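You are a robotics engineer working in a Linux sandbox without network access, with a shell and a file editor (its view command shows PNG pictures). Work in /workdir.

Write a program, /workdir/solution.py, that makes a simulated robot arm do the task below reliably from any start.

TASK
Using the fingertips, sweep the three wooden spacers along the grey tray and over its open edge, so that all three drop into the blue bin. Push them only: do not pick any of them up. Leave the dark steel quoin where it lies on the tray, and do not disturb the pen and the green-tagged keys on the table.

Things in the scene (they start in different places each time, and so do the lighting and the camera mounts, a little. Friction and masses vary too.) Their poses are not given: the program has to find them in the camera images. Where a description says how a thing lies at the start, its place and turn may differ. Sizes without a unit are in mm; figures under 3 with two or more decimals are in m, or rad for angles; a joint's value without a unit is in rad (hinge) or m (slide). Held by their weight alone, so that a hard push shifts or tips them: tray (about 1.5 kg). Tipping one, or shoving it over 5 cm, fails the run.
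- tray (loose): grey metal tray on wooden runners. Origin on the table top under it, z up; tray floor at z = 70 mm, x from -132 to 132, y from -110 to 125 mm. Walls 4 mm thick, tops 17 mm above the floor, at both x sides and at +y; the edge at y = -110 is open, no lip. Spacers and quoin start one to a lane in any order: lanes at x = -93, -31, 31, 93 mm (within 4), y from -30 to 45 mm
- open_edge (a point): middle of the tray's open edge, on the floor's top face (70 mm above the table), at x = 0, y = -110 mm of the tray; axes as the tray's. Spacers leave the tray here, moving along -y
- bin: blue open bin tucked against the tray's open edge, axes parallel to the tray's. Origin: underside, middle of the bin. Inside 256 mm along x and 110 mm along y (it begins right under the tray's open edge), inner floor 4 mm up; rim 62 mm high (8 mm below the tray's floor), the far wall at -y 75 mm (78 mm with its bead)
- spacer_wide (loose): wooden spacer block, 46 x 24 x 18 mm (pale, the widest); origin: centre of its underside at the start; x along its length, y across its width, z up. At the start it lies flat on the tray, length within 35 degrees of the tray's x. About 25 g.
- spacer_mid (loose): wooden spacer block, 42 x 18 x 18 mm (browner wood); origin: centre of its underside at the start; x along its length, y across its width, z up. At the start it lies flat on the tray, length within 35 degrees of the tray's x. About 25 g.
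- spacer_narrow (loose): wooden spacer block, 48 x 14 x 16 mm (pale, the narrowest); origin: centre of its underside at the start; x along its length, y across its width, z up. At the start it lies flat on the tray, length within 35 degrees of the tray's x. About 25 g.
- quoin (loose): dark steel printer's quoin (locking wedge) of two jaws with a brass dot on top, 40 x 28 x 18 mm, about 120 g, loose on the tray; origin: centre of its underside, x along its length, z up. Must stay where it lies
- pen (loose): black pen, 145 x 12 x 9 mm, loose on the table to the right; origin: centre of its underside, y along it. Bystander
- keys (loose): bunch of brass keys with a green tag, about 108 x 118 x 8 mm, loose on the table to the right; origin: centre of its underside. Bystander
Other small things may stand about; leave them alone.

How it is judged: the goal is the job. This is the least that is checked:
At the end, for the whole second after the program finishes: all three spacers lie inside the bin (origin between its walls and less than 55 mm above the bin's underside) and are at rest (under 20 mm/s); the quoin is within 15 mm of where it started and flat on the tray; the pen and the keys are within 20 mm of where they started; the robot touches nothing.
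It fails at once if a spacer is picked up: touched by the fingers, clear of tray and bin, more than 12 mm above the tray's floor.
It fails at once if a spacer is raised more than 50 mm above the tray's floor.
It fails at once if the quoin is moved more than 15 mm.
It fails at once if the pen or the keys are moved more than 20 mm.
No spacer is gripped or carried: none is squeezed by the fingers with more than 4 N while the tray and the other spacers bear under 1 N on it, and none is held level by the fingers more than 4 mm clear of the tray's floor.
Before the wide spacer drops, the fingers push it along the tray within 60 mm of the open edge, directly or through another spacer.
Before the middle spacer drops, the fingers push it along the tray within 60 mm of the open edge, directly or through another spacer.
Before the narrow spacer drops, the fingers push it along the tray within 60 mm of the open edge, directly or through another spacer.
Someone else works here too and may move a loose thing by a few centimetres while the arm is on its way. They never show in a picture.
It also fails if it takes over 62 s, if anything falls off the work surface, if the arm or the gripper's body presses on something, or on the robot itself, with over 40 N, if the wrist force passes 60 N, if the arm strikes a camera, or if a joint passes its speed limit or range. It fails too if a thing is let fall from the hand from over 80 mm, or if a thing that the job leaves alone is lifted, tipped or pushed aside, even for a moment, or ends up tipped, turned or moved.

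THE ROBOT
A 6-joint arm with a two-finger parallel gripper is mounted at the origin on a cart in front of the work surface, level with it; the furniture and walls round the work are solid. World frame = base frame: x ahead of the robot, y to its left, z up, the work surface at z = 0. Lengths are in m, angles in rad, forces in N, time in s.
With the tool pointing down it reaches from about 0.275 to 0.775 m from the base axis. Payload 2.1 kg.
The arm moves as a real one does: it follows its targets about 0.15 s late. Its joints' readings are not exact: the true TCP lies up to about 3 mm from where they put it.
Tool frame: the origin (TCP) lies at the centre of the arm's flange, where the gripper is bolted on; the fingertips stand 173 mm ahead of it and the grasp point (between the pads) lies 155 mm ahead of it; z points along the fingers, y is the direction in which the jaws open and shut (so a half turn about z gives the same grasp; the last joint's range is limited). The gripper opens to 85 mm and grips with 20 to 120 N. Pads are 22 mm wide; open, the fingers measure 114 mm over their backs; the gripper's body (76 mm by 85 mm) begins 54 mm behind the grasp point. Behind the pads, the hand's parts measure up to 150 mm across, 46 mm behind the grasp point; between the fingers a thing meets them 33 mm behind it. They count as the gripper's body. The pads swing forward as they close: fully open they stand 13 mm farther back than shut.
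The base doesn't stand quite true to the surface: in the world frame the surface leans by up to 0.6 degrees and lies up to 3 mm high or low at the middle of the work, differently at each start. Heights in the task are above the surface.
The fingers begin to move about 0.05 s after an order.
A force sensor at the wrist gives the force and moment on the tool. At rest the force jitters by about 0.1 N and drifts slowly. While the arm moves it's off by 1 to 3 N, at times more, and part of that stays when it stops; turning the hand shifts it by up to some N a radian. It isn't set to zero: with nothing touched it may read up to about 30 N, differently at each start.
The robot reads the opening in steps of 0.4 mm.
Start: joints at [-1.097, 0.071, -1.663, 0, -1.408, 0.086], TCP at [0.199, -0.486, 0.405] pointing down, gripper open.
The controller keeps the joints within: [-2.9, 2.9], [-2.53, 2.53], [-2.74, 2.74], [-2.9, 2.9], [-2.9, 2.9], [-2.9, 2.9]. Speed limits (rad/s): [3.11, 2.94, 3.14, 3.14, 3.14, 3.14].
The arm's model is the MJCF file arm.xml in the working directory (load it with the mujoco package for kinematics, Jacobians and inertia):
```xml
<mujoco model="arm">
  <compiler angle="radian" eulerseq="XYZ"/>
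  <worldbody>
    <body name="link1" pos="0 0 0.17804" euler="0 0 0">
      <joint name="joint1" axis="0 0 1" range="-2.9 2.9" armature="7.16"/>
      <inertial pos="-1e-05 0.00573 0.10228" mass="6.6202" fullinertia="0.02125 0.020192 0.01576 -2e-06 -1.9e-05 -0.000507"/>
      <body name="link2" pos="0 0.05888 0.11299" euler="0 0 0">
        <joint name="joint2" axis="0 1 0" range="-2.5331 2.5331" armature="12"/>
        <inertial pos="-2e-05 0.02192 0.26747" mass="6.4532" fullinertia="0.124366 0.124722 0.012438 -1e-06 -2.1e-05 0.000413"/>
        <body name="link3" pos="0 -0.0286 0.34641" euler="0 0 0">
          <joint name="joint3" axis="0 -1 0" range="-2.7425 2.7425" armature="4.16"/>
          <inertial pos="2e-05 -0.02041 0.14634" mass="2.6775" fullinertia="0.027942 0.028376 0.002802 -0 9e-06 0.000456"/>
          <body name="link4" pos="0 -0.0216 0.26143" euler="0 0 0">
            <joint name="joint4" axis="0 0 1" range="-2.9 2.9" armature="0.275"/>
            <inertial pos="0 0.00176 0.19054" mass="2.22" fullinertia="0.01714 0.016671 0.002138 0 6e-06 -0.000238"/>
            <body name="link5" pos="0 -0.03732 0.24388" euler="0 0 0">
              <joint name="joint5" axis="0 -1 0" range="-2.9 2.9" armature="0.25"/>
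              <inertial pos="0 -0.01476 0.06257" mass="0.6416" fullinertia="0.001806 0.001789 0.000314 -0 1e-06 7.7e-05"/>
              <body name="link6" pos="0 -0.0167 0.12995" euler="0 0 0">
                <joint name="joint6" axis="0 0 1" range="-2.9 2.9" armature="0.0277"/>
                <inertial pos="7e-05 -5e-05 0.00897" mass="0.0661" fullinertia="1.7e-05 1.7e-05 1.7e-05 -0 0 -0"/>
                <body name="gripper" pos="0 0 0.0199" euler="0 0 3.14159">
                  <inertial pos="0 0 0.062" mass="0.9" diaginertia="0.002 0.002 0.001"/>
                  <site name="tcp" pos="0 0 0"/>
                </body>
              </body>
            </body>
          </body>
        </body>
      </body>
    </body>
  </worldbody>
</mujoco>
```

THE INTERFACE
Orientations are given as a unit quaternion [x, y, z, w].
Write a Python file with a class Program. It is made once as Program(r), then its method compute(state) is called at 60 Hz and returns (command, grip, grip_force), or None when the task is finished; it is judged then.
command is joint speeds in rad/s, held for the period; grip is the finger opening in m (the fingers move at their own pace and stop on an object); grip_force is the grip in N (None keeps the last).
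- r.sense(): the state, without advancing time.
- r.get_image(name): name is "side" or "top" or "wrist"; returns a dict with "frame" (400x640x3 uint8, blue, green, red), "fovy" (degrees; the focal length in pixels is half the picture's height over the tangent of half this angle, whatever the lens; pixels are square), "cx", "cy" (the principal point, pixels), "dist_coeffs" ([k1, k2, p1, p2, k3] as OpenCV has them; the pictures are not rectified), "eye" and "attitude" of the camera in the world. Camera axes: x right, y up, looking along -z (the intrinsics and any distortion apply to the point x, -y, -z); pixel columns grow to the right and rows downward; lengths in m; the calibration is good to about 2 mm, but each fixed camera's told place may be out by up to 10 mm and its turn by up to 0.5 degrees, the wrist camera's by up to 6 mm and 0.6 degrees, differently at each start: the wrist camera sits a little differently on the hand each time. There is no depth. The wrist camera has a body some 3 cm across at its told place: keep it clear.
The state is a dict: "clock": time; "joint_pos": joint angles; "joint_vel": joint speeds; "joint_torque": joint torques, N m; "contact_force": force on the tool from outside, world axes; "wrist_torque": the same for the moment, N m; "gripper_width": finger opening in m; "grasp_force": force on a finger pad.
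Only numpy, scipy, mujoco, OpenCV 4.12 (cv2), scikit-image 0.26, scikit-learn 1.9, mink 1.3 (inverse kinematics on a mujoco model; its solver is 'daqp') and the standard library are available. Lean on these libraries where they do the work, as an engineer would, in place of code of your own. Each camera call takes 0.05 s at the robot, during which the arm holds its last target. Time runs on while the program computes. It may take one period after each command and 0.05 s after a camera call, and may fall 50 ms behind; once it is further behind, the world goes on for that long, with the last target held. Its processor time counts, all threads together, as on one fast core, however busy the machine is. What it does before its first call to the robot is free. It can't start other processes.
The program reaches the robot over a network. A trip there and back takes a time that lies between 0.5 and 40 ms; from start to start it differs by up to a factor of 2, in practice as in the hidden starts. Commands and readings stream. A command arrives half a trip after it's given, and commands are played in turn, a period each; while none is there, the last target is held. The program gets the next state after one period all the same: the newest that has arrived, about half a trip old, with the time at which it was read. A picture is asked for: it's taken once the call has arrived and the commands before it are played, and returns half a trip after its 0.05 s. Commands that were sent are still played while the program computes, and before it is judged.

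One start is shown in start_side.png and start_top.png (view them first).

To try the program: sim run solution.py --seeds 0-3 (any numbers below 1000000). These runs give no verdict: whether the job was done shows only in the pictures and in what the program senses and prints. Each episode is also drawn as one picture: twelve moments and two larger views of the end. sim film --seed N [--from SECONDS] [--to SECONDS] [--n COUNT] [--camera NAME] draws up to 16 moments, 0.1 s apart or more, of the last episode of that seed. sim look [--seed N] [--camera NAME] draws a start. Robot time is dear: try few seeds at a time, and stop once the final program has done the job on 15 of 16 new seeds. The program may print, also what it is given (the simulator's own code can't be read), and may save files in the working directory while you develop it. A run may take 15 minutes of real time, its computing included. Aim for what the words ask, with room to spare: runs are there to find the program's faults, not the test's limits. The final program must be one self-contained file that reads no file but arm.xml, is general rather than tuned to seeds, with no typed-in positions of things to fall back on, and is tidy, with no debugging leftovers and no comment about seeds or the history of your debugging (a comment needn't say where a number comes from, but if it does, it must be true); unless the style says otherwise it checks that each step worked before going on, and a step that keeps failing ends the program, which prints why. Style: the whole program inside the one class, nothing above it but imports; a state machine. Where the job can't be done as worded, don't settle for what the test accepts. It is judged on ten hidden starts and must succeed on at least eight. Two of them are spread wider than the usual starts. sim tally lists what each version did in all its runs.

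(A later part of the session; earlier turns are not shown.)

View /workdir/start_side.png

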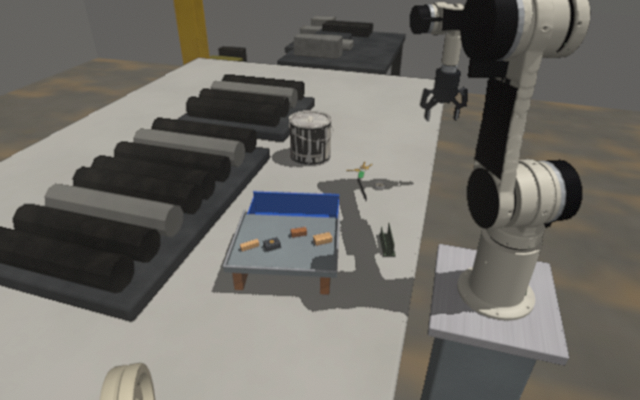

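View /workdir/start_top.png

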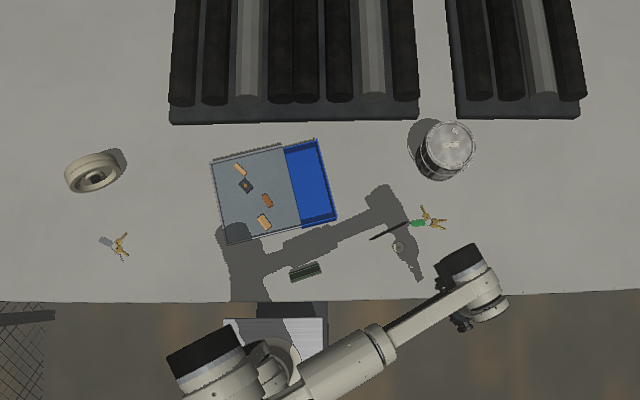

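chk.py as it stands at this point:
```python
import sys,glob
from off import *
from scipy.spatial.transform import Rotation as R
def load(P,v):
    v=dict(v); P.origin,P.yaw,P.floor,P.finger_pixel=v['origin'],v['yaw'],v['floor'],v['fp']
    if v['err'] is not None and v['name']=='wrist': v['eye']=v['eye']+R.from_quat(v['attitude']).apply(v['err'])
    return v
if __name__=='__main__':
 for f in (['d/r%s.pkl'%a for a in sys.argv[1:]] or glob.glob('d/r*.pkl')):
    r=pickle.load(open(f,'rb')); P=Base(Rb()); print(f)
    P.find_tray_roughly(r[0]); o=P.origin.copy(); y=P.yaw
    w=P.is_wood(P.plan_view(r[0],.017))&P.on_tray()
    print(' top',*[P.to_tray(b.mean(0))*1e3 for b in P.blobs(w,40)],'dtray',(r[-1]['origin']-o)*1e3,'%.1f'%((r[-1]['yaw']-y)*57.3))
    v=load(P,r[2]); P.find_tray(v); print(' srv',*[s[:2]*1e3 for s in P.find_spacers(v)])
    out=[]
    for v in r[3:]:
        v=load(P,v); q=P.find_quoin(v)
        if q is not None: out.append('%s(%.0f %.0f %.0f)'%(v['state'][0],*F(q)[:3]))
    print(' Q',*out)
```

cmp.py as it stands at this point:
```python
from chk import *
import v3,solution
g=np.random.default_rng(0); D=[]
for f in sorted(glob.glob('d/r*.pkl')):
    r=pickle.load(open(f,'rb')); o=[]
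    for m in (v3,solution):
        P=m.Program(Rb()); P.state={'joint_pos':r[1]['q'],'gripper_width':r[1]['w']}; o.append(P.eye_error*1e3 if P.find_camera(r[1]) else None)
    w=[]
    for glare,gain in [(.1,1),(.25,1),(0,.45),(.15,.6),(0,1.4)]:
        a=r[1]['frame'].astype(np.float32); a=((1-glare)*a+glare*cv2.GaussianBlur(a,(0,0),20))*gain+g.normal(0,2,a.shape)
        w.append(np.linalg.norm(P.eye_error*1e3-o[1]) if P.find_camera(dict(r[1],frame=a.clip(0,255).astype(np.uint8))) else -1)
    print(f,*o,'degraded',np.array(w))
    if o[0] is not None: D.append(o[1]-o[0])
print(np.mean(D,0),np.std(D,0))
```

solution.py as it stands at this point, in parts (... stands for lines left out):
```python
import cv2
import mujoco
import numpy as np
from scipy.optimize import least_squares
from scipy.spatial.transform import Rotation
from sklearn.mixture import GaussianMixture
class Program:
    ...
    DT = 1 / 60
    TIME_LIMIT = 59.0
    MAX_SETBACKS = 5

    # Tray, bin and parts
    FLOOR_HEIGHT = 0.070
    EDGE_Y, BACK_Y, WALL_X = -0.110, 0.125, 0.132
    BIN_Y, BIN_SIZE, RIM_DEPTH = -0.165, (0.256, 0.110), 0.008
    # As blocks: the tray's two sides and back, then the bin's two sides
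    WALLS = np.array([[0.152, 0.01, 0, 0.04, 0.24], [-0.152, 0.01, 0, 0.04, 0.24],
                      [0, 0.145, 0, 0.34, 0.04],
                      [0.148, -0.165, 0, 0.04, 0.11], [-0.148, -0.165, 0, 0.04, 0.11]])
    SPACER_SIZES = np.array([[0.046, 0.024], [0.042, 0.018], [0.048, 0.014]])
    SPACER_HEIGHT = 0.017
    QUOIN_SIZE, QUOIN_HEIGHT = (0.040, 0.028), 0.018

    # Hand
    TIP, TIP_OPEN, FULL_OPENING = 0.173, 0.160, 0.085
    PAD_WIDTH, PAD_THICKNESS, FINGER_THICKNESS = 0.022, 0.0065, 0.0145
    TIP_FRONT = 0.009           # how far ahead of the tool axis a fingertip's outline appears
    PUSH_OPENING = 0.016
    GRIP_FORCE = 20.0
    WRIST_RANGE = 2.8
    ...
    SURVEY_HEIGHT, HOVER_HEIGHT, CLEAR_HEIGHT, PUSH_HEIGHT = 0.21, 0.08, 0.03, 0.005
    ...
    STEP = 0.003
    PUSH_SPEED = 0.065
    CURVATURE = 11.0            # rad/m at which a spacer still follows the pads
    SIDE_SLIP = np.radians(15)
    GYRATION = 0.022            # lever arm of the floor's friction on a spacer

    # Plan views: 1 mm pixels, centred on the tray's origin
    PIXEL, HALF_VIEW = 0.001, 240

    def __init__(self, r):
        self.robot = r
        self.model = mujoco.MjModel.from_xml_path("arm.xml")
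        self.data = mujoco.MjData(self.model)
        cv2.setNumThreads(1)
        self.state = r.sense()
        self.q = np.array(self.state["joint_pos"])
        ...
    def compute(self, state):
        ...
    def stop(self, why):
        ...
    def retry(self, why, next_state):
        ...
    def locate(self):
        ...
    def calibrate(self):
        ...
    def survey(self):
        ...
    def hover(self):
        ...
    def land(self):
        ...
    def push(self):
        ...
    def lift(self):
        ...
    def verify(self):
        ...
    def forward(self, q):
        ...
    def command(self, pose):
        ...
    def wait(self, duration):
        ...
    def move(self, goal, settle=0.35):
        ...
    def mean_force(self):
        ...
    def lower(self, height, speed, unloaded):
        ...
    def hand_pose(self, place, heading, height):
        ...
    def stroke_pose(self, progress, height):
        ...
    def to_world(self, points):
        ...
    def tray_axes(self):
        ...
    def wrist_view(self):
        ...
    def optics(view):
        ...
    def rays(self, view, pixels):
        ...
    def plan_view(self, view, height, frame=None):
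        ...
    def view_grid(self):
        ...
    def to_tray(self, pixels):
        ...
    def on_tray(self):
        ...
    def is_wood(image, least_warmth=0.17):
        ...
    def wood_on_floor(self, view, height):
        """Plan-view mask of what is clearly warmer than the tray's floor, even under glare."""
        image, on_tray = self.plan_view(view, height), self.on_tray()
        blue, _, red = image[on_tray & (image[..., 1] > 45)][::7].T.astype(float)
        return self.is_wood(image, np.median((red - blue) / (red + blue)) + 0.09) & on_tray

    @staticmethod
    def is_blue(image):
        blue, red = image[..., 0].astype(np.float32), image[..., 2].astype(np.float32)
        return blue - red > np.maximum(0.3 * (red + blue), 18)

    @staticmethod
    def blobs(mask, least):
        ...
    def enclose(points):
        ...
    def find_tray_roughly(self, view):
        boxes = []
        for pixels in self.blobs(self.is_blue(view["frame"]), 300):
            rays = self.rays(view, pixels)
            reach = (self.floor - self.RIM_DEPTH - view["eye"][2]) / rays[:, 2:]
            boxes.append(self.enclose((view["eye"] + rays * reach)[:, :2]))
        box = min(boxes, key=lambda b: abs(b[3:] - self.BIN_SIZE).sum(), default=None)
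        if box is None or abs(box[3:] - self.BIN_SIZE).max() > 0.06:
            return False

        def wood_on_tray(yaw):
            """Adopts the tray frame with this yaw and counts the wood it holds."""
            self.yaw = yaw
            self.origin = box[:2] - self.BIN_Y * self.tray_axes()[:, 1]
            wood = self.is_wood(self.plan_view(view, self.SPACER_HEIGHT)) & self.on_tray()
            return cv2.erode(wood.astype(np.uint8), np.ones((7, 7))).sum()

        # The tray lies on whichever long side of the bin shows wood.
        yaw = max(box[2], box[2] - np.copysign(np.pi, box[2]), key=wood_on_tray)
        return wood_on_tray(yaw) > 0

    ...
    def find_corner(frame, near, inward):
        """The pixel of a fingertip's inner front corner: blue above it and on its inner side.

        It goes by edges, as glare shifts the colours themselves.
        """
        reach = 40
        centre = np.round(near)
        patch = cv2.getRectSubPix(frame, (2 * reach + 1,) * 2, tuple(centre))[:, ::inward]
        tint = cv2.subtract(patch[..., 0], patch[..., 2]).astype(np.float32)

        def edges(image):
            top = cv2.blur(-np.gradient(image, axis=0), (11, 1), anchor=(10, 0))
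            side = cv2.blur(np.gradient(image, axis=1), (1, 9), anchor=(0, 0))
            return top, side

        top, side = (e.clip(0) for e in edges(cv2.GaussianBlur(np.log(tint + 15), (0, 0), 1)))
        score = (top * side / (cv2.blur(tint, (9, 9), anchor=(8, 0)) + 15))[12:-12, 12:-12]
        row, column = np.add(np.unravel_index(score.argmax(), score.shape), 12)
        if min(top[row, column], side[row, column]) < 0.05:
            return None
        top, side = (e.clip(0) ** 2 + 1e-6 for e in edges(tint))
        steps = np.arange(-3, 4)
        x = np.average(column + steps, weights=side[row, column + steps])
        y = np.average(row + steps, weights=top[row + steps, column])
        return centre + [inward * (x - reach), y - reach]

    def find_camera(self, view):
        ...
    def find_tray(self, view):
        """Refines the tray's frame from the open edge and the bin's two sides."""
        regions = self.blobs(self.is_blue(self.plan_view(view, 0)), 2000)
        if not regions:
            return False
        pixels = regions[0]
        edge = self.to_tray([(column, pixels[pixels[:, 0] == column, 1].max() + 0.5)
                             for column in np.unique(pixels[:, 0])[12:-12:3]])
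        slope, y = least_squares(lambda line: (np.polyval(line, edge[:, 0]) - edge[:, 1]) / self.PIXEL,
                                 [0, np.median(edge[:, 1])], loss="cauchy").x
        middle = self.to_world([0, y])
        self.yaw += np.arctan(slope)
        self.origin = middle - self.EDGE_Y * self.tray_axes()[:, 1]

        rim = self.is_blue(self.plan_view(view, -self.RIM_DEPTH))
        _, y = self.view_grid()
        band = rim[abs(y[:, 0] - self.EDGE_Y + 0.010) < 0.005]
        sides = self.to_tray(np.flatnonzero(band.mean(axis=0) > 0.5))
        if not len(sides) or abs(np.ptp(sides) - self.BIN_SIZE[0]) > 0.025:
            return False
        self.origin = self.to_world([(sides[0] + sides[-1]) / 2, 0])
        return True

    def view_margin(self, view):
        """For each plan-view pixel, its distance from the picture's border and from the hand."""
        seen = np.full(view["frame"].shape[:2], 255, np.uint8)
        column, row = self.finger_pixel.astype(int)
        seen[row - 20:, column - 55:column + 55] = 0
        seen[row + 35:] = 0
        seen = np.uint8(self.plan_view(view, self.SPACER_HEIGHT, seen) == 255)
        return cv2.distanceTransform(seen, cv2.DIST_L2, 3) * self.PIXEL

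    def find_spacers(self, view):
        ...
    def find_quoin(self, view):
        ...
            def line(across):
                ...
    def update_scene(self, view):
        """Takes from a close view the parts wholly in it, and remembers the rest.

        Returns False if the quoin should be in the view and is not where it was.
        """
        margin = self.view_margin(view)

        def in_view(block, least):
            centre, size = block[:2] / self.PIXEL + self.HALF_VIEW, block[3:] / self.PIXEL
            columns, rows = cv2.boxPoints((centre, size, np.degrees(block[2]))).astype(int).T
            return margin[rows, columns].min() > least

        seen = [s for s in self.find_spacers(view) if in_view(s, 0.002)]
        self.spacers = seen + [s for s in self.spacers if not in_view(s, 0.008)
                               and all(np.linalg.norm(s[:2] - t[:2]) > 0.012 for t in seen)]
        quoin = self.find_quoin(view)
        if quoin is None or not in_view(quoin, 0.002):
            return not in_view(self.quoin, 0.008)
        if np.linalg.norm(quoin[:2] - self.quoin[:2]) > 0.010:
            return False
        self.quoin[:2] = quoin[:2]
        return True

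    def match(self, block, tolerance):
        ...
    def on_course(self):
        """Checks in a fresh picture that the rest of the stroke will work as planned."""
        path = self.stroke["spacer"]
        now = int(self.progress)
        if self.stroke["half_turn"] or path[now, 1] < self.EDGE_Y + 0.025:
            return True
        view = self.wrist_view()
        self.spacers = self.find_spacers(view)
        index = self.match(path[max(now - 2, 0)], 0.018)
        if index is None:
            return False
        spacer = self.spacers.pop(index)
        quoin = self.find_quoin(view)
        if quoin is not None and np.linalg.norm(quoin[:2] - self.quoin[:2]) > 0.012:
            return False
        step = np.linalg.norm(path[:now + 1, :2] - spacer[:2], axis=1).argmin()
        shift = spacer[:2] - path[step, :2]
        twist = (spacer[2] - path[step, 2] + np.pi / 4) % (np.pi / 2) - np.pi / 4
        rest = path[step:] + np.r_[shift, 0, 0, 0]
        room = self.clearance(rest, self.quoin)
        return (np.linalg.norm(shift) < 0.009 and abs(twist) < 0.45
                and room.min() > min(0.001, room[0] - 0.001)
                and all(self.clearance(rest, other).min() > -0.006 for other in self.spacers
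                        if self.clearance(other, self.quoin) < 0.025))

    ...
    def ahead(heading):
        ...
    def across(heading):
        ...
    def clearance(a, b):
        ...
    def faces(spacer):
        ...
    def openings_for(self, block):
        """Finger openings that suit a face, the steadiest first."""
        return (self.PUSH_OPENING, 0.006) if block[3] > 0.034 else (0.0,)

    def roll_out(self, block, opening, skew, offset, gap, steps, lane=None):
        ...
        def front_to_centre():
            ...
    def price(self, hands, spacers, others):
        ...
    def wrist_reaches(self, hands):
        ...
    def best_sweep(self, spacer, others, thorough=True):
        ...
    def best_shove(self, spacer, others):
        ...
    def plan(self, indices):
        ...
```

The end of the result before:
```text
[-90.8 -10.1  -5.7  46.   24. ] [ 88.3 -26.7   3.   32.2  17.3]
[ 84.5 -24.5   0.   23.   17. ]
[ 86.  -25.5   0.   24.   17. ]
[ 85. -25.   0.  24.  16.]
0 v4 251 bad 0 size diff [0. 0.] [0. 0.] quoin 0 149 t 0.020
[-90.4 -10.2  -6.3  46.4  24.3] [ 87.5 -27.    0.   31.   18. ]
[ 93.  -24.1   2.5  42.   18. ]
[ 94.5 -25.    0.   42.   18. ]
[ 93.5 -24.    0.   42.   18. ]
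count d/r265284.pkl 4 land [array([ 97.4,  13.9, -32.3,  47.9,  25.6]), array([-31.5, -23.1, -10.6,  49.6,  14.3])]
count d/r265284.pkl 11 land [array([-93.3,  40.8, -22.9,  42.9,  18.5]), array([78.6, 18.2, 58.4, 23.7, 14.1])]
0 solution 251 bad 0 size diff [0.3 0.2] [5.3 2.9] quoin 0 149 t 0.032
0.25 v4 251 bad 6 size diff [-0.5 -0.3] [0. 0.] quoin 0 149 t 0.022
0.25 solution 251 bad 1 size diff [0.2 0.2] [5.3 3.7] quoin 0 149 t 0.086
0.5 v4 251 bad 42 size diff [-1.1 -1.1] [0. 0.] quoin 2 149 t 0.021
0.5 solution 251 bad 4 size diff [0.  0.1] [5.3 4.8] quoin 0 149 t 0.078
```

```bash
cd /workdir; python - <<'E'
s=open('solution.py').read()
def rep(a,b,n=1):
    global s
    assert s.count(a)==n,a
    s=s.replace(a,b)
rep("    SPACER_HEIGHT = 0.017\n","    SPACER_HEIGHT = 0.017\n    WHOLE_LENGTH = 0.036        # anything shorter is a spacer's end, or a spacer seen only in part\n")
rep("block[3] > 0.034","block[3] > self.WHOLE_LENGTH")
rep('''        seen = [s for s in self.find_spacers(view) if in_view(s, 0.002)]
        self.spacers = seen + [s for s in self.spacers if not in_view(s, 0.008)
                               and all(np.linalg.norm(s[:2] - t[:2]) > 0.012 for t in seen)]
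''','''        def near(block, blocks, distance):
            return any(np.linalg.norm(block[:2] - b[:2]) < distance for b in blocks)

        found = self.find_spacers(view)
        whole = [s for s in found if s[3] > self.WHOLE_LENGTH and in_view(s, 0.002)]
        glimpsed = [s for s in found if s[3] <= self.WHOLE_LENGTH]
        self.spacers = whole + [s for s in self.spacers if not near(s, whole, 0.012)
                                and (near(s, glimpsed, 0.018) or not in_view(s, 0.008))]
''')
rep('''        step = np.linalg.norm(path[:now''','''        if spacer[3] <= self.WHOLE_LENGTH:
            return True
        step = np.linalg.norm(path[:now''')
open('solution.py','w').write(s)
E
cat > reg2.py <<'E'
from chk import *
import solution
exec(open('reg.py').read().split('for amt')[0])
def sm(a,g,amt,c):
    y,x=np.mgrid[:400,:640]; w=amt*np.exp(-((x-c[0]-g.uniform(-40,40))**2+(y-c[1]-g.uniform(-40,40))**2)/(2*g.uniform(35,80)**2))
    b=cv2.resize(cv2.GaussianBlur(cv2.resize(a,(80,50),interpolation=cv2.INTER_AREA).astype(np.float32)**2.2,(0,0),6),(640,400))
    return (((1-w[...,None])*a.astype(np.float32)**2.2+w[...,None]*b)**(1/2.2)).astype(np.uint8)
v0=pickle.load(open('d/p0.pkl','rb'))['top']
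for amt in (.15,.3,.5):
  g=np.random.default_rng(0); top=[];cam=[];tr=[]
  for f in open('looks.txt').read().split():
    v=dict(v0,frame=cv2.imread(f)); P=solution.Program(Rb()); P.find_tray_roughly(v); o,y=P.origin,P.yaw
    ok=P.find_tray_roughly(dict(v,frame=sm(v['frame'],g,amt,(310,190)))); top.append(np.linalg.norm(P.origin-o)*1e3 if ok else -1)
  for f in sorted(glob.glob('d/r*.pkl')):
    r=pickle.load(open(f,'rb')); P=solution.Program(Rb()); P.state={'joint_pos':r[1]['q'],'gripper_width':r[1]['w']}; P.find_camera(r[1]); e=P.eye_error
    for c in (225,425): cam.append(np.linalg.norm(P.eye_error-e)*1e3 if P.find_camera(dict(r[1],frame=sm(r[1]['frame'],g,amt,(c,270)))) else -1)
    if len(r)<3: continue
    v=load(P,r[2]); P.find_tray(v); o=P.origin
    for c in (190,320,460):
        load(P,r[2]); tr.append(np.linalg.norm(P.origin-o)*1e3 if P.find_tray(dict(v,frame=sm(v['frame'],g,amt,(c,50)))) else -1)
  print(amt,'\n top',np.array(top),'\n cam',np.array(cam),'\n tray',np.array(tr))
E
python reg2.py
```

```text
0.15 
 top [0.1 1.1 4.3 1.6 1.9 3.7 3.3 3.5 5.1 2.  0.3 4.  2.8 4.2 0.7 1.1 0.5 3.8 5.8 0.1 1.2 2.7 1.5 2.5 5.2 3.8 1.4 3.2 3.5 1.3] 
 cam [0.  0.1 0.2 0.1 0.  0.  0.1 0.2 0.1 0.2 0.3 0.1 0.1 0.  0.1 0.1 0.2 0.2 0.2 0.1 0.1 0.1 0.1 0.2 0.  0.  6.9 0. ] 
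 tray [0.1 0.3 0.4 0.  0.  0.  0.3 0.3 0.  0.1 0.  0.1 0.  0.1 0.1 0.1 0.2 0.1 0.1 0.1 0.1 0.  0.  0.1 0.1 0.  0.1 0.1 0.  0.7 0.  0.  0.1 0.1 0.  0.  0.2 0.1 0.1]
0.3 
 top [ 4.4  1.1  5.3  4.2 18.9  9.9  3.4  5.6  3.1  1.4 -1.   8.9  2.  -1.   2.1  8.9 19.1  3.5  5.9  0.4  0.5  6.4  5.9 10.3  4.7  4.3 13.5  5.8  8.8  4.8] 
 cam [0.1 0.3 0.3 0.1 0.1 0.  0.1 0.2 0.1 0.2 0.4 0.2 0.1 0.1 0.2 0.1 0.3 0.2 0.3 0.2 0.2 0.1 0.1 0.1 0.1 0.1 7.1 0.1] 
 tray [0.1 0.6 0.3 0.  0.  0.5 0.5 0.6 0.5 0.1 0.  0.6 0.4 0.8 0.6 0.1 0.3 0.1 0.1 0.  0.1 0.  0.  0.1 0.6 0.  0.1 0.6 0.1 0.7 0.2 0.  0.1 0.1 0.  0.  0.2 0.1 0.1]
0.5 
 top [ 5.  -1.  -1.   4.7 11.1 -1.  -1.  17.1 -1.   6.  -1.  -1.  -1.  -1.   5.8 11.  38.2 25.1 11.6 11.8 -1.  -1.  -1.  -1.  -1.  -1.  -1.  -1.  -1.   1.3] 
 cam [0.1 0.3 0.3 0.2 0.  0.1 0.1 0.2 0.2 0.1 0.5 0.2 0.1 0.2 0.3 0.2 0.2 0.2 0.2 0.2 0.1 0.1 0.1 0.  0.1 0.1 7.3 0.1] 
 tray [ 0.4  0.6 13.   9.5 10.  12.  11.8  0.8 11.5  0.3  0.   0.6 -1.  21.9 -1.   0.1  0.3 11.6  0.2  0.3  0.7 10.5  0.   0.6  0.6  0.1 11.7  9.6  0.  -1.   0.5  0.   0.5  0.6  0.  10.   0.5  0.1 10.1]
```

```bash
cd /workdir; python - <<'E'
s=open('solution.py').read()
def rep(a,b,n=1):
    global s
    assert s.count(a)==n,a
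    s=s.replace(a,b)
rep("def is_blue(image):","def is_blue(image, least_blueness):")
rep("np.maximum(0.3 * (red + blue), 18)","np.maximum(least_blueness * (red + blue), 12)")
rep("    PIXEL, HALF_VIEW = 0.001, 240\n","    PIXEL, HALF_VIEW = 0.001, 240\n    BLUE_LEVELS = (0.3, 0.2, 0.13, 0.08)    # glare pales the bin, so several are tried\n")
rep("    BIN_Y, BIN_SIZE, RIM_DEPTH = -0.165, (0.256, 0.110), 0.008\n","    BIN_Y, BIN_SIZE, RIM_DEPTH = -0.165, (0.256, 0.110), 0.008\n    BIN_OUTLINE = (0.264, 0.114)\n")
rep('''        for pixels in self.blobs(self.is_blue(view["frame"]), 300):
''','''        for pixels in (blob for level in self.BLUE_LEVELS
                       for blob in self.blobs(self.is_blue(view["frame"], level), 300)[:3]):
''')
rep("abs(b[3:] - self.BIN_SIZE).sum()","abs(b[3:] - self.BIN_OUTLINE).sum()")
rep("abs(box[3:] - self.BIN_SIZE).max()","abs(box[3:] - self.BIN_OUTLINE).max()")
rep("self.is_blue(self.plan_view(view, 0)), 2000","self.is_blue(self.plan_view(view, 0), self.BLUE_LEVELS[0]), 2000")
a=s.index("        rim = self.is_blue"); b=s.index("        self.origin = self.to_world([(sides")
s=s[:a]+'''        _, y = self.view_grid()
        band = self.plan_view(view, -self.RIM_DEPTH)[abs(y[:, 0] - self.EDGE_Y + 0.010) < 0.005]
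        for level in self.BLUE_LEVELS:
            sides = self.to_tray(np.flatnonzero(self.is_blue(band, level).mean(axis=0) > 0.5))
            if len(sides) and abs(np.ptp(sides) - self.BIN_OUTLINE[0]) < 0.012:
                self.origin = self.to_world([(sides[0] + sides[-1]) / 2, 0])
                return True
        return False
'''+s[s.index("\n    def view_margin"):]
open('solution.py','w').write(s)
E
python reg2.py; python - <<'E'
from chk import *
import solution
T=[]
for f in sorted(glob.glob('d/r*.pkl')):
    r=pickle.load(open(f,'rb')); P=solution.Program(Rb()); P.state={'joint_pos':r[1]['q'],'gripper_width':r[1]['w']}
    C=[]; fc=P.find_corner; P.find_corner=lambda *a:(C.append(fc(*a)),C[-1])[1]; P.find_camera(r[1])
    for c in C:
        t=cv2.resize(cv2.getRectSubPix(r[1]['frame'],(61,61),tuple(c)),None,fx=4,fy=4); cv2.drawMarker(t,(122,122),(0,255,0),0,9); T.append(t)
    o=[]
    for v in r[2:]:
        if v['state']=='survey':
            v=load(P,v); P.find_tray(v); _,y=P.view_grid(); band=P.plan_view(v,-.008)[abs(y[:,0]+.12)<.005]; o.append(int(np.ptp(np.flatnonzero(P.is_blue(band,.3).mean(0)>.5))))
    print(o,end=' ')
cv2.imwrite('m.png',np.vstack([np.hstack(T[i:i+7]) for i in range(0,28,7)]))
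E
```

View /workdir/m.png

```text
0.15 
 top [0.1 1.1 1.7 2.4 1.9 3.7 3.3 3.5 5.1 2.  0.3 4.  2.8 4.2 0.7 1.1 0.5 3.8 5.8 0.1 1.2 2.7 1.5 0.4 4.5 3.8 1.4 0.3 3.5 1.3] 
 cam [0.  0.1 0.2 0.1 0.  0.  0.1 0.2 0.1 0.2 0.3 0.1 0.1 0.  0.1 0.1 0.2 0.2 0.2 0.1 0.1 0.1 0.1 0.2 0.  0.  6.9 0. ] 
 tray [0.1 0.3 0.4 0.  0.  0.  0.3 0.3 0.  0.1 0.  0.1 0.  0.1 0.1 0.1 0.2 0.1 0.1 0.1 0.1 0.  0.  0.1 0.1 0.  0.1 0.1 0.  0.7 0.  0.  0.1 0.1 0.  0.  0.2 0.1 0.1]
0.3 
 top [4.4 1.1 4.5 5.  2.3 5.5 3.4 1.7 6.9 1.4 0.6 4.9 2.5 4.2 2.1 1.3 0.7 3.5 5.9 0.4 0.5 2.2 1.6 0.9 4.5 3.9 0.7 2.3 5.2 1.3] 
 cam [0.1 0.3 0.3 0.1 0.1 0.  0.1 0.2 0.1 0.2 0.4 0.2 0.1 0.1 0.2 0.1 0.3 0.2 0.3 0.2 0.2 0.1 0.1 0.1 0.1 0.1 7.1 0.1] 
 tray [0.1 0.6 0.3 0.  0.  0.5 0.5 0.6 0.5 0.1 0.  0.6 0.4 0.8 0.6 0.1 0.3 0.1 0.1 0.  0.1 0.  0.  0.1 0.6 0.  0.1 0.6 0.1 0.7 0.2 0.  0.1 0.1 0.  0.  0.2 0.1 0.1]
0.5 
 top [1.9 1.  2.9 3.9 1.9 5.5 3.8 3.6 4.1 2.4 1.3 4.8 2.7 4.2 1.9 2.5 0.9 5.1 4.3 0.7 3.8 0.2 3.2 2.4 4.4 2.6 0.6 2.1 5.2 1.3] 
 cam [0.1 0.3 0.3 0.2 0.  0.1 0.1 0.2 0.2 0.1 0.5 0.2 0.1 0.2 0.3 0.2 0.2 0.2 0.2 0.2 0.1 0.1 0.1 0.  0.1 0.1 7.3 0.1] 
 tray [ 0.4  0.6  0.5  0.5  0.5  1.   0.8  0.8  0.5  0.3  0.   0.6  0.4 21.9  0.6  0.1  0.3  0.6  0.2  0.3  0.7  0.   0.   0.6  0.6  0.1  0.2  0.1  0.   0.7  0.5  0.   0.5  0.6  0.   0.5  0.5  0.1  0.1]
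[] [262, 258, 258, 258] [262, 261, 260, 261, 260] [262, 261, 261, 261] [266, 262, 262, 262] [261, 258, 258, 258] [260, 260, 260, 260] [262, 262, 262, 262] [264, 260, 260, 260] [265, 262, 262, 262, 262, 262] [256, 257, 257, 257] [264, 260, 260, 260] [260, 256, 256, 256] [258, 258, 258, 258]
```

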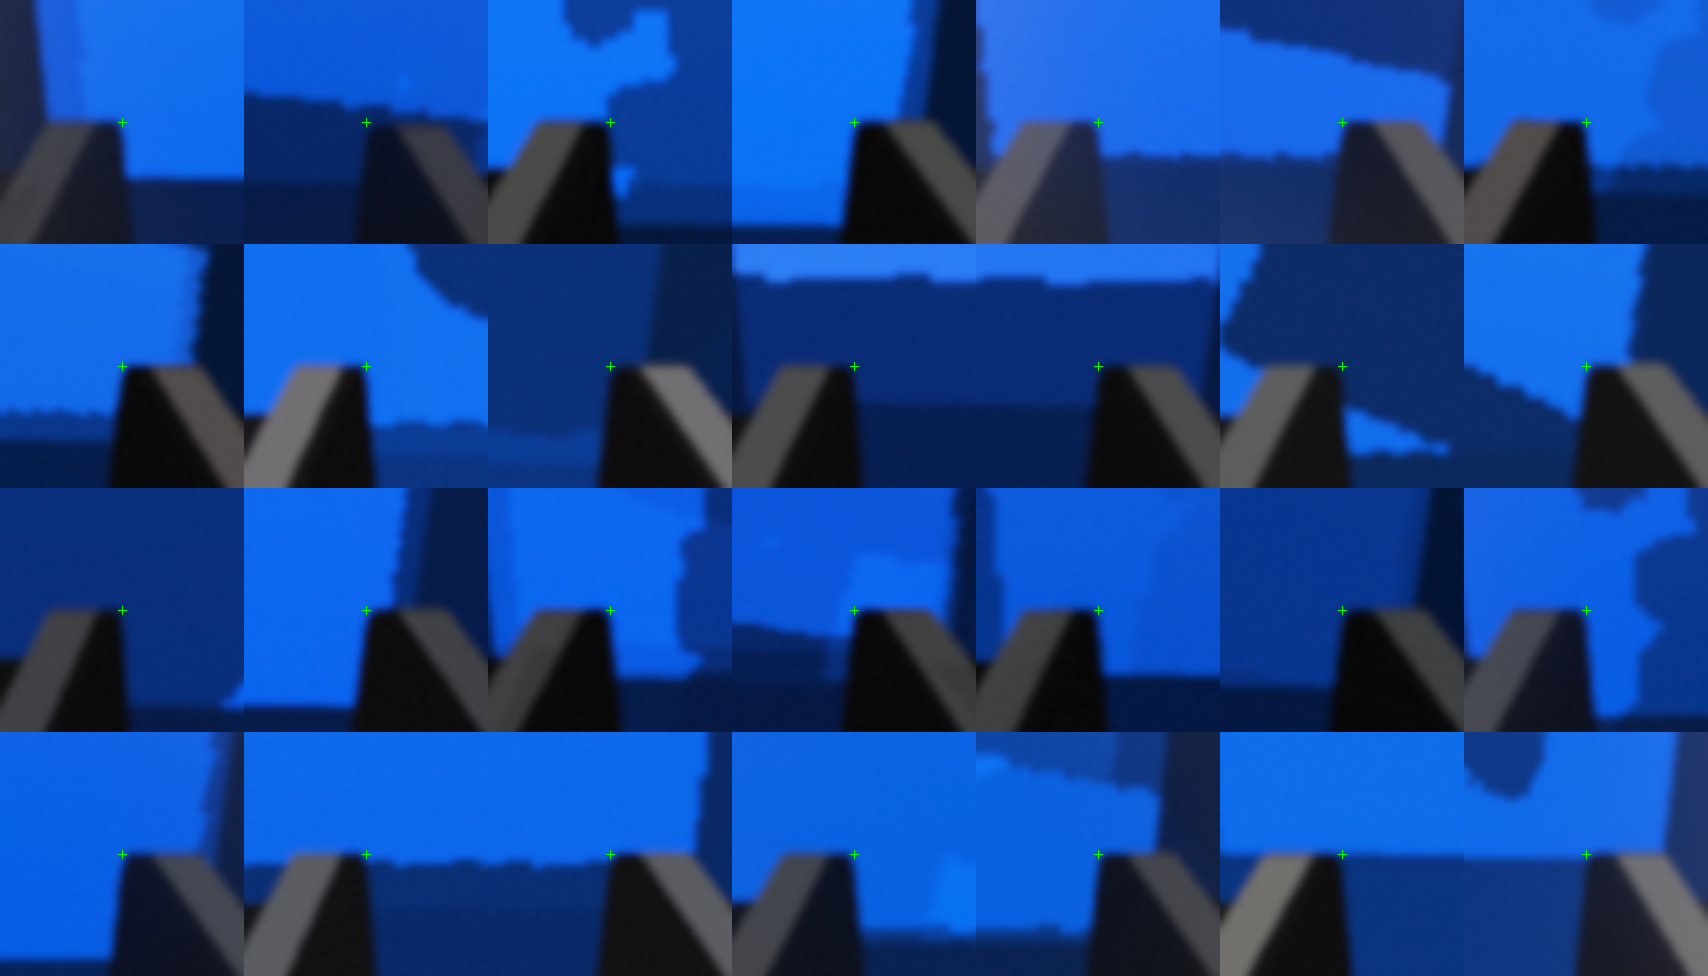

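```bash
cd /workdir; python - <<'E'
s=open('solution.py').read()
def rep(a,b,n=1):
    global s
    assert s.count(a)==n,a
    s=s.replace(a,b)
rep("(0.264, 0.114)","(0.261, 0.113)")
rep('''        score = (top * side / (cv2.blur(tint, (9, 9), anchor=(8, 0)) + 15))[12:-12, 12:-12]
''','''        inside, beside = (cv2.blur(tint, (9, 9), anchor=(column, 0)) for column in (8, 0))
        score = (top * side * beside / (inside + 15))[12:-12, 12:-12]
''')
open('solution.py','w').write(s)
E
python reg2.py | grep cam; python cmp.py; python mkdbg.py; python -m pyflakes solution.py 2>&1 | head
```

```text
 cam [0.  0.1 0.2 0.1 0.1 0.1 0.1 0.2 0.1 0.2 0.3 0.1 0.1 0.  0.1 0.1 0.2 0.2 0.2 0.1 0.1 0.1 0.1 0.1 0.  0.  0.2 0. ] 
 cam [0.1 0.3 0.3 0.1 0.1 0.1 0.1 0.1 0.2 0.2 0.4 0.2 0.1 0.1 0.2 0.1 0.2 0.1 0.2 0.2 0.2 0.1 0.1 0.1 0.1 0.1 0.3 0.1] 
 cam [0.1 0.3 0.3 0.2 0.  0.2 0.1 0.2 0.2 0.3 0.4 0.2 0.1 0.2 0.3 0.2 0.2 0.2 0.2 0.2 0.1 0.1 0.1 0.  0.1 0.1 0.2 0.1] 
d/r253508.pkl None [1.7 2.5 2.2] degraded [0.  0.  0.1 0.1 0.3]
d/r257991.pkl [-1.2 -3.   4.9] [-1.  -3.2  2.1] degraded [0.  0.1 0.1 0.1 0.3]
d/r260746.pkl [ 2.2  1.  -6.3] [ 1.6  2.  -1. ] degraded [0.  0.1 0.  0.  0.4]
d/r261317.pkl [2.3 3.7 2. ] [ 2.5  3.4 -0.3] degraded [0.  0.  0.  0.  0.5]
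d/r265284.pkl [-3.   2.1  5. ] [-2.9  1.9  3.1] degraded [0.  0.1 0.1 0.  0.3]
d/r266380.pkl [-0.4  6.1  5. ] [-0.4  5.6  2.9] degraded [0.  0.  0.1 0.  0. ]
d/r269889.pkl [0.3 2.1 0.5] [ 0.3  1.9 -1.6] degraded [0.  0.1 0.  0.  0.2]
d/r269974.pkl [-4.   4.7  2.8] [-3.8  4.5  1. ] degraded [0.2 0.3 0.1 0.2 0.3]
d/r273011.pkl [2.2 2.5 1.3] [ 2.2  2.1 -0.8] degraded [0.  0.  0.1 0.  0.3]
d/r273647.pkl [-1.3  3.3 -0.8] [-1.2  2.9 -3.3] degraded [0.1 0.1 0.1 0.1 0.1]
d/r280121.pkl [-0.1 -2.4 -4.4] [ 0.2 -1.5  0.3] degraded [0.  0.  0.  0.  0.5]
d/r284455.pkl [-1.4  5.9  4.3] [-1.2  5.2  0. ] degraded [0.  0.  0.1 0.1 0.2]
d/r290009.pkl [ 1.5 -1.7  3.4] [ 0.6 -0.9  5. ] degraded [0.1 0.2 0.2 0.2 0.5]
d/r290291.pkl [3.9 4.  1.3] [4.6 4.2 0.8] degraded [0.  0.  0.  0.  0.2]
[ 0.  -0.  -0.8] [0.4 0.5 2.8]
```

```bash
cd /workdir; sim run solution.py --seeds 2000 | grep -v drawn;  sim run solution.py --seeds 3000-3007 | grep -v drawn
```

```text
seed 2000: ran (39.55 s, 0.17 s of it while the program computed)
  peaks (forces smoothed over 0.04 s; joint_speed as a share of its limit): {'wrist_N': 9.88, 'joint_speed': 0.34}
  printed:
    Trying again at 29.0 s: not all three spacers show in the bin.
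    Trying again at 31.3 s: not all three spacers show in the bin.
    Trying again at 33.6 s: not all three spacers show in the bin.
    Trying again at 35.9 s: not all three spacers show in the bin.
    Stopped at 38.2 s: not all three spacers show in the bin, 5 times over.
1 run
seed 3000: ran (30.59 s, 0.22 s of it while the program computed)
  peaks (forces smoothed over 0.04 s; joint_speed as a share of its limit): {'wrist_N': 7.84, 'joint_speed': 0.44}
  printed:
    Done at 29.2 s: the spacers are in the bin, the quoin is 1 mm from where it was first seen.
seed 3001: ran (31.92 s, 0.22 s of it while the program computed)
  peaks (forces smoothed over 0.04 s; joint_speed as a share of its limit): {'wrist_N': 7.69, 'joint_speed': 0.47}
  printed:
    Done at 30.6 s: the spacers are in the bin, the quoin is 2 mm from where it was first seen.
seed 3002: ran (33.56 s, 0.29 s of it while the program computed)
  peaks (forces smoothed over 0.04 s; joint_speed as a share of its limit): {'wrist_N': 9.4, 'joint_speed': 0.37}
  printed:
    Done at 32.2 s: the spacers are in the bin, the quoin is 1 mm from where it was first seen.
seed 3003: ran (33.05 s, 0.28 s of it while the program computed)
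  peaks (forces smoothed over 0.04 s; joint_speed as a share of its limit): {'wrist_N': 10.62, 'joint_speed': 0.39}
  printed:
    Done at 31.7 s: the spacers are in the bin, the quoin is 1 mm from where it was first seen.
seed 3004: ran (31.7 s, 0.22 s of it while the program computed)
  peaks (forces smoothed over 0.04 s; joint_speed as a share of its limit): {'wrist_N': 9.58, 'joint_speed': 0.38}
  printed:
    Done at 30.4 s: the spacers are in the bin, the quoin is 1 mm from where it was first seen.
seed 3005: ran (32.01 s, 0.24 s of it while the program computed)
  peaks (forces smoothed over 0.04 s; joint_speed as a share of its limit): {'wrist_N': 9.08, 'joint_speed': 0.33}
  printed:
    Done at 30.7 s: the spacers are in the bin, the quoin is 3 mm from where it was first seen.
seed 3006: ran (31.64 s, 0.23 s of it while the program computed)
  peaks (forces smoothed over 0.04 s; joint_speed as a share of its limit): {'wrist_N': 9.53, 'joint_speed': 0.44}
  printed:
    Done at 30.3 s: the spacers are in the bin, the quoin is 1 mm from where it was first seen.
seed 3007: ran (33.0 s, 0.28 s of it while the program computed)
  peaks (forces smoothed over 0.04 s; joint_speed as a share of its limit): {'wrist_N': 11.18, 'joint_speed': 0.33}
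  printed:
    Done at 31.6 s: the spacers are in the bin, the quoin is 0 mm from where it was first seen.
8 run
```

```bash
cd /workdir; cp $(ls -t pics/film_*_2000.png | head -1) m.png
```

View /workdir/m.png

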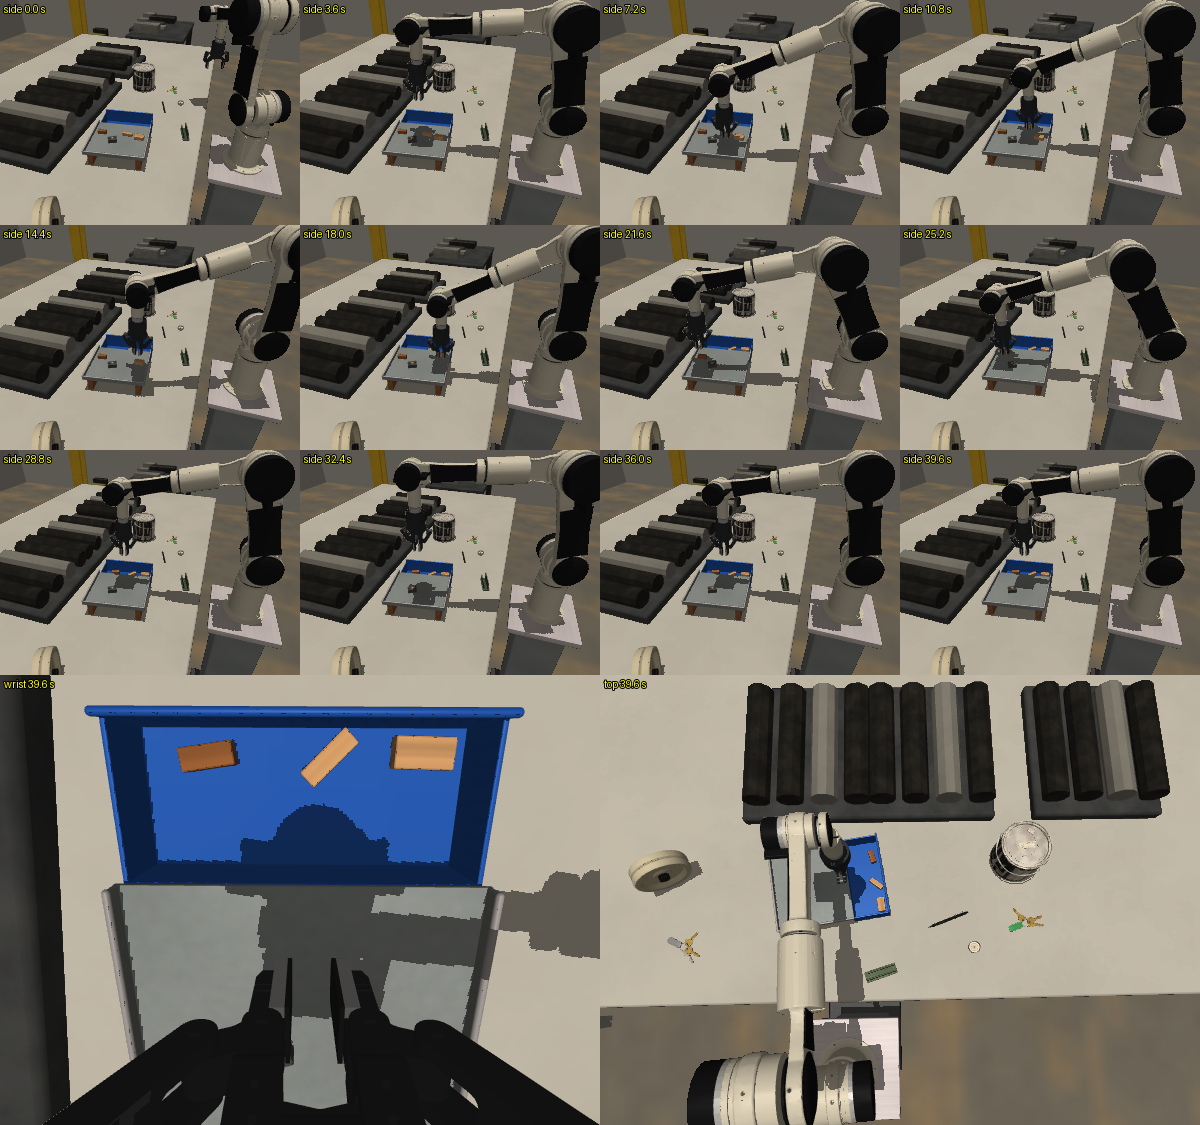

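```bash
cd /workdir; sim run solution.py --seeds 3008-3015 | grep -v drawn; python - <<'E'
import cv2,glob,numpy as np
T=[]
for s in range(3000,3016):
    im=cv2.imread(glob.glob(f'pics/film_*_{s}.png')[0]); T.append(cv2.resize(im[675:],(640,240),interpolation=cv2.INTER_AREA))
T+=[T[0]*0]*2
cv2.imwrite('m.png',np.vstack([np.hstack(T[i:i+3]) for i in range(0,18,3)]))
E
sim tally; grep -n "seed\|pickle\|open(" solution.py
```

View /workdir/m.png

```text
seed 3008: ran (31.57 s, 0.21 s of it while the program computed)
  peaks (forces smoothed over 0.04 s; joint_speed as a share of its limit): {'wrist_N': 9.7, 'joint_speed': 0.34}
  printed:
    Done at 30.2 s: the spacers are in the bin, the quoin is 0 mm from where it was first seen.
seed 3009: ran (32.04 s, 0.25 s of it while the program computed)
  peaks (forces smoothed over 0.04 s; joint_speed as a share of its limit): {'wrist_N': 10.92, 'joint_speed': 0.43}
  printed:
    Done at 30.7 s: the spacers are in the bin, the quoin is 1 mm from where it was first seen.
seed 3010: ran (32.57 s, 0.31 s of it while the program computed)
  peaks (forces smoothed over 0.04 s; joint_speed as a share of its limit): {'wrist_N': 10.81, 'joint_speed': 0.42}
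  printed:
    Done at 31.2 s: the spacers are in the bin, the quoin is 0 mm from where it was first seen.
seed 3011: ran (31.14 s, 0.22 s of it while the program computed)
  peaks (forces smoothed over 0.04 s; joint_speed as a share of its limit): {'wrist_N': 9.84, 'joint_speed': 0.38}
  printed:
    Done at 29.8 s: the spacers are in the bin, the quoin is 1 mm from where it was first seen.
seed 3012: ran (32.65 s, 0.23 s of it while the program computed)
  peaks (forces smoothed over 0.04 s; joint_speed as a share of its limit): {'wrist_N': 7.57, 'joint_speed': 0.34}
  printed:
    Done at 31.3 s: the spacers are in the bin, the quoin is 1 mm from where it was first seen.
seed 3013: ran (40.18 s, 0.17 s of it while the program computed)
  peaks (forces smoothed over 0.04 s; joint_speed as a share of its limit): {'wrist_N': 8.07, 'joint_speed': 0.39}
  printed:
    Trying again at 29.6 s: not all three spacers show in the bin.
    Trying again at 31.9 s: not all three spacers show in the bin.
    Trying again at 34.2 s: not all three spacers show in the bin.
    Trying again at 36.5 s: not all three spacers show in the bin.
    Stopped at 38.8 s: not all three spacers show in the bin, 5 times over.
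seed 3014: ran (31.27 s, 0.13 s of it while the program computed)
  peaks (forces smoothed over 0.04 s; joint_speed as a share of its limit): {'wrist_N': 11.29, 'joint_speed': 0.34}
  printed:
    Done at 29.9 s: the spacers are in the bin, the quoin is 0 mm from where it was first seen.
seed 3015: ran (31.22 s, 0.19 s of it while the program computed)
  peaks (forces smoothed over 0.04 s; joint_speed as a share of its limit): {'wrist_N': 7.4, 'joint_speed': 0.36}
  printed:
    Done at 29.9 s: the spacers are in the bin, the quoin is 1 mm from where it was first seen.
8 run
version 1, p0.py: 1 runs, on seeds 0; peak wrist force 0 N, highest fall 0 mm, largest shift of a thing to be left alone 0 mm
version 2, p1.py: 2 runs, on seeds 0-1; peak wrist force 13 N, highest fall 0 mm, largest shift of a thing to be left alone 0 mm
version 3, dbg.py: 7 runs, on seeds 0-6; peak wrist force 11 N, highest fall 43 mm, largest shift of a thing to be left alone 0 mm
version 4, dbg2.py: 3 runs, on seeds 6-8; peak wrist force 8 N, highest fall 35 mm, largest shift of a thing to be left alone 0 mm
version 5, dbg.py: 3 runs, on seeds 514,519,526; peak wrist force 12 N, highest fall 43 mm, largest shift of a thing to be left alone 0 mm
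version 6, solution.py: 16 runs, on seeds 1000-1015; peak wrist force 14 N, highest fall 42 mm, largest shift of a thing to be left alone 0 mm
version 7, dbg3.py: 1 runs, on seeds 1011; peak wrist force 1 N, highest fall 0 mm, largest shift of a thing to be left alone 0 mm
version 8, solution.py: 9 runs, on seeds 1011,2000-2007; peak wrist force 14 N, highest fall 41 mm, largest shift of a thing to be left alone 0 mm
version 9, dbg3.py: 1 runs, on seeds 2000; peak wrist force 10 N, highest fall 30 mm, largest shift of a thing to be left alone 0 mm
version 10, solution.py as it stands: 17 runs, on seeds 2000,3000-3015; peak wrist force 11 N, highest fall 41 mm, largest shift of a thing to be left alone 0 mm
```

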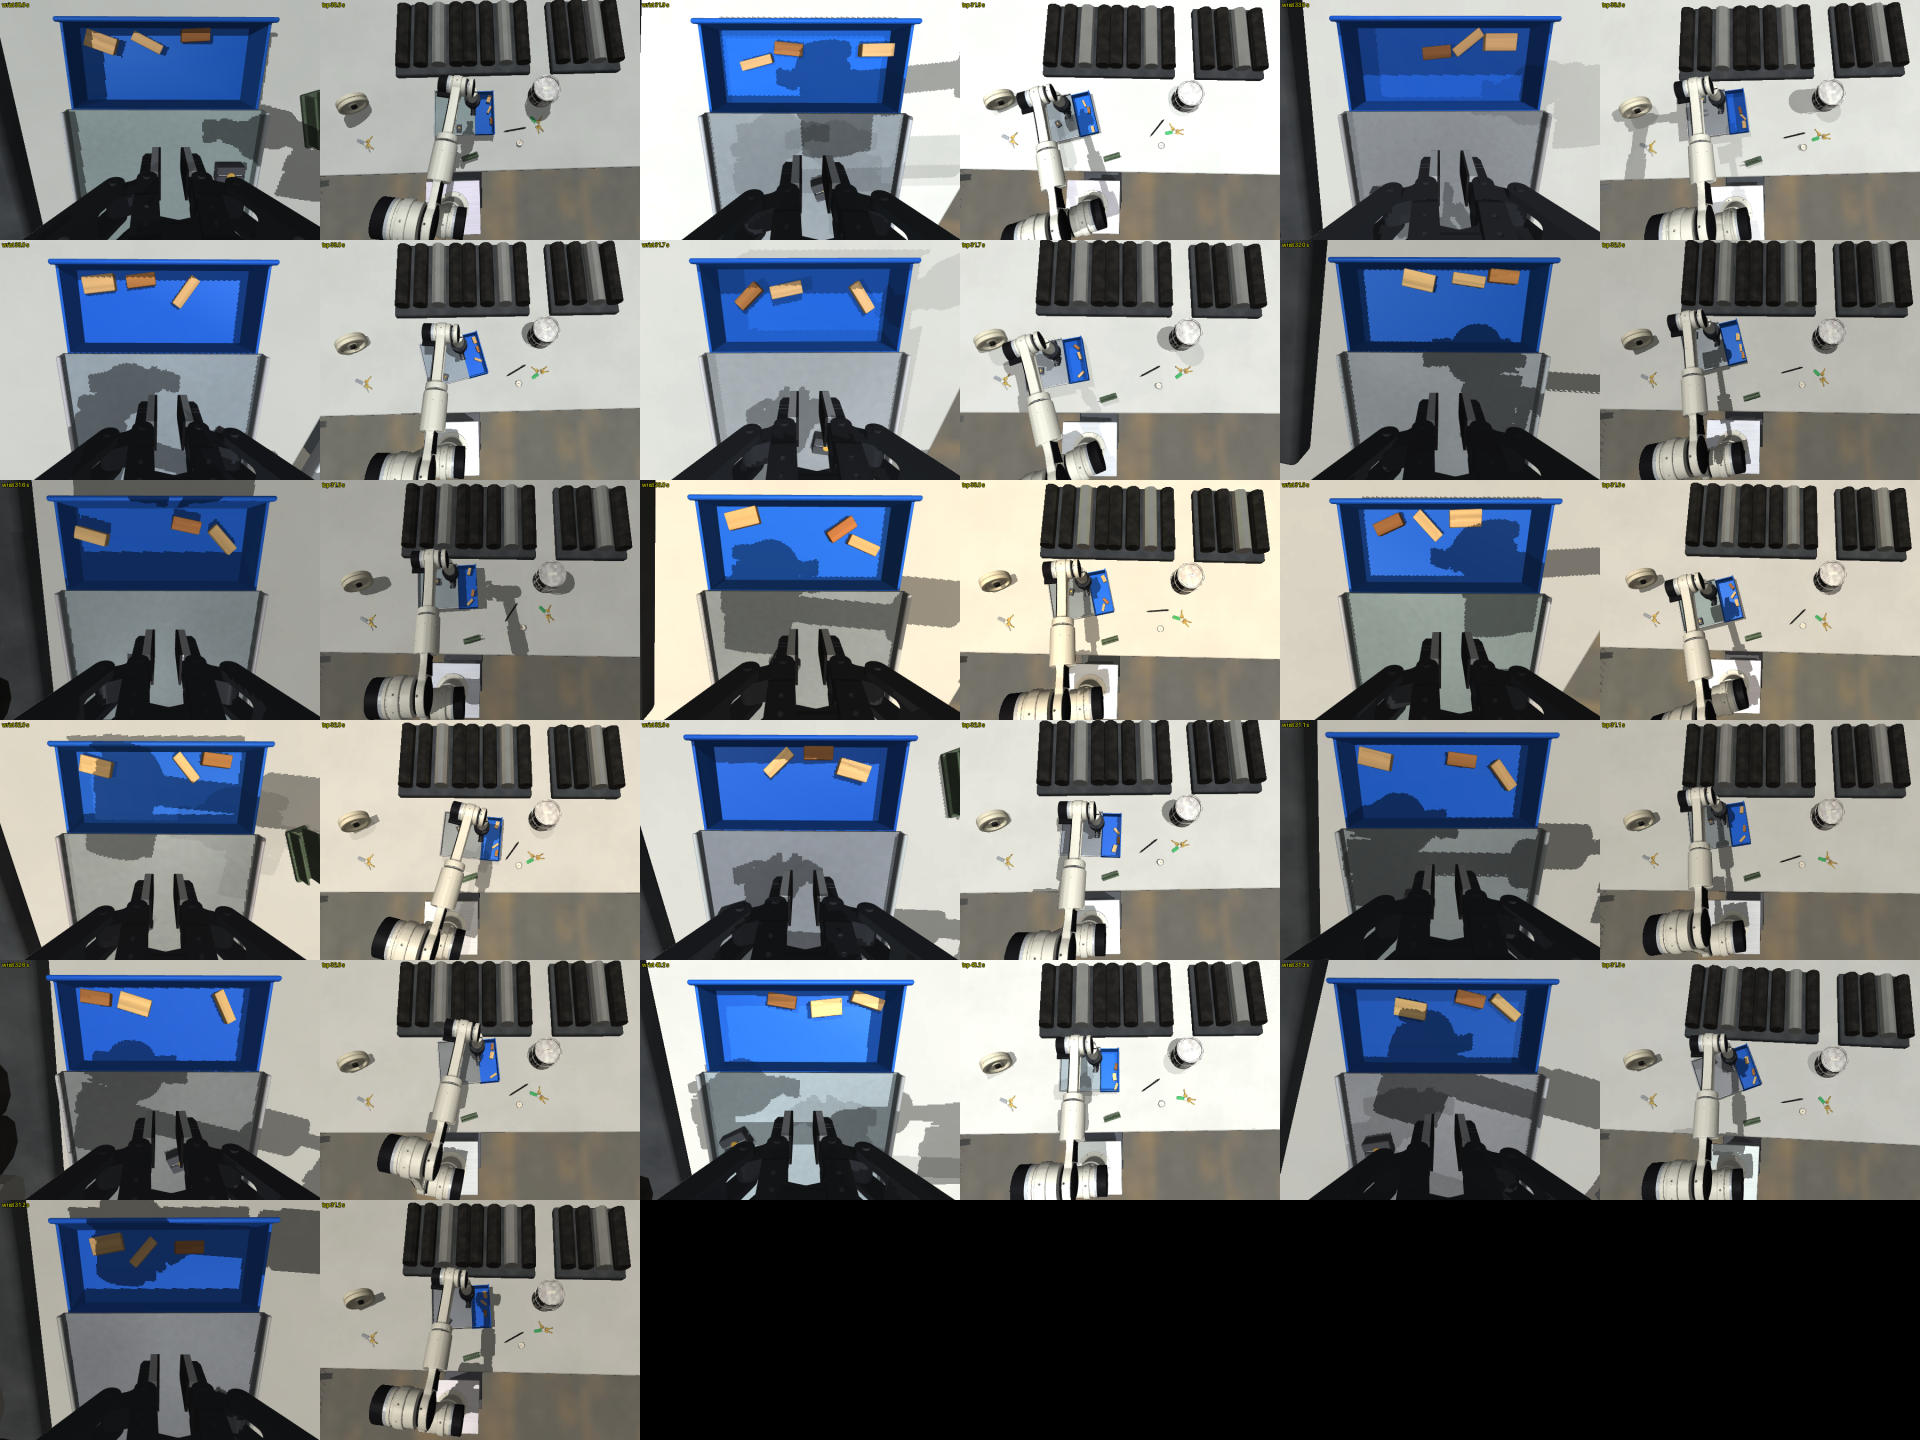

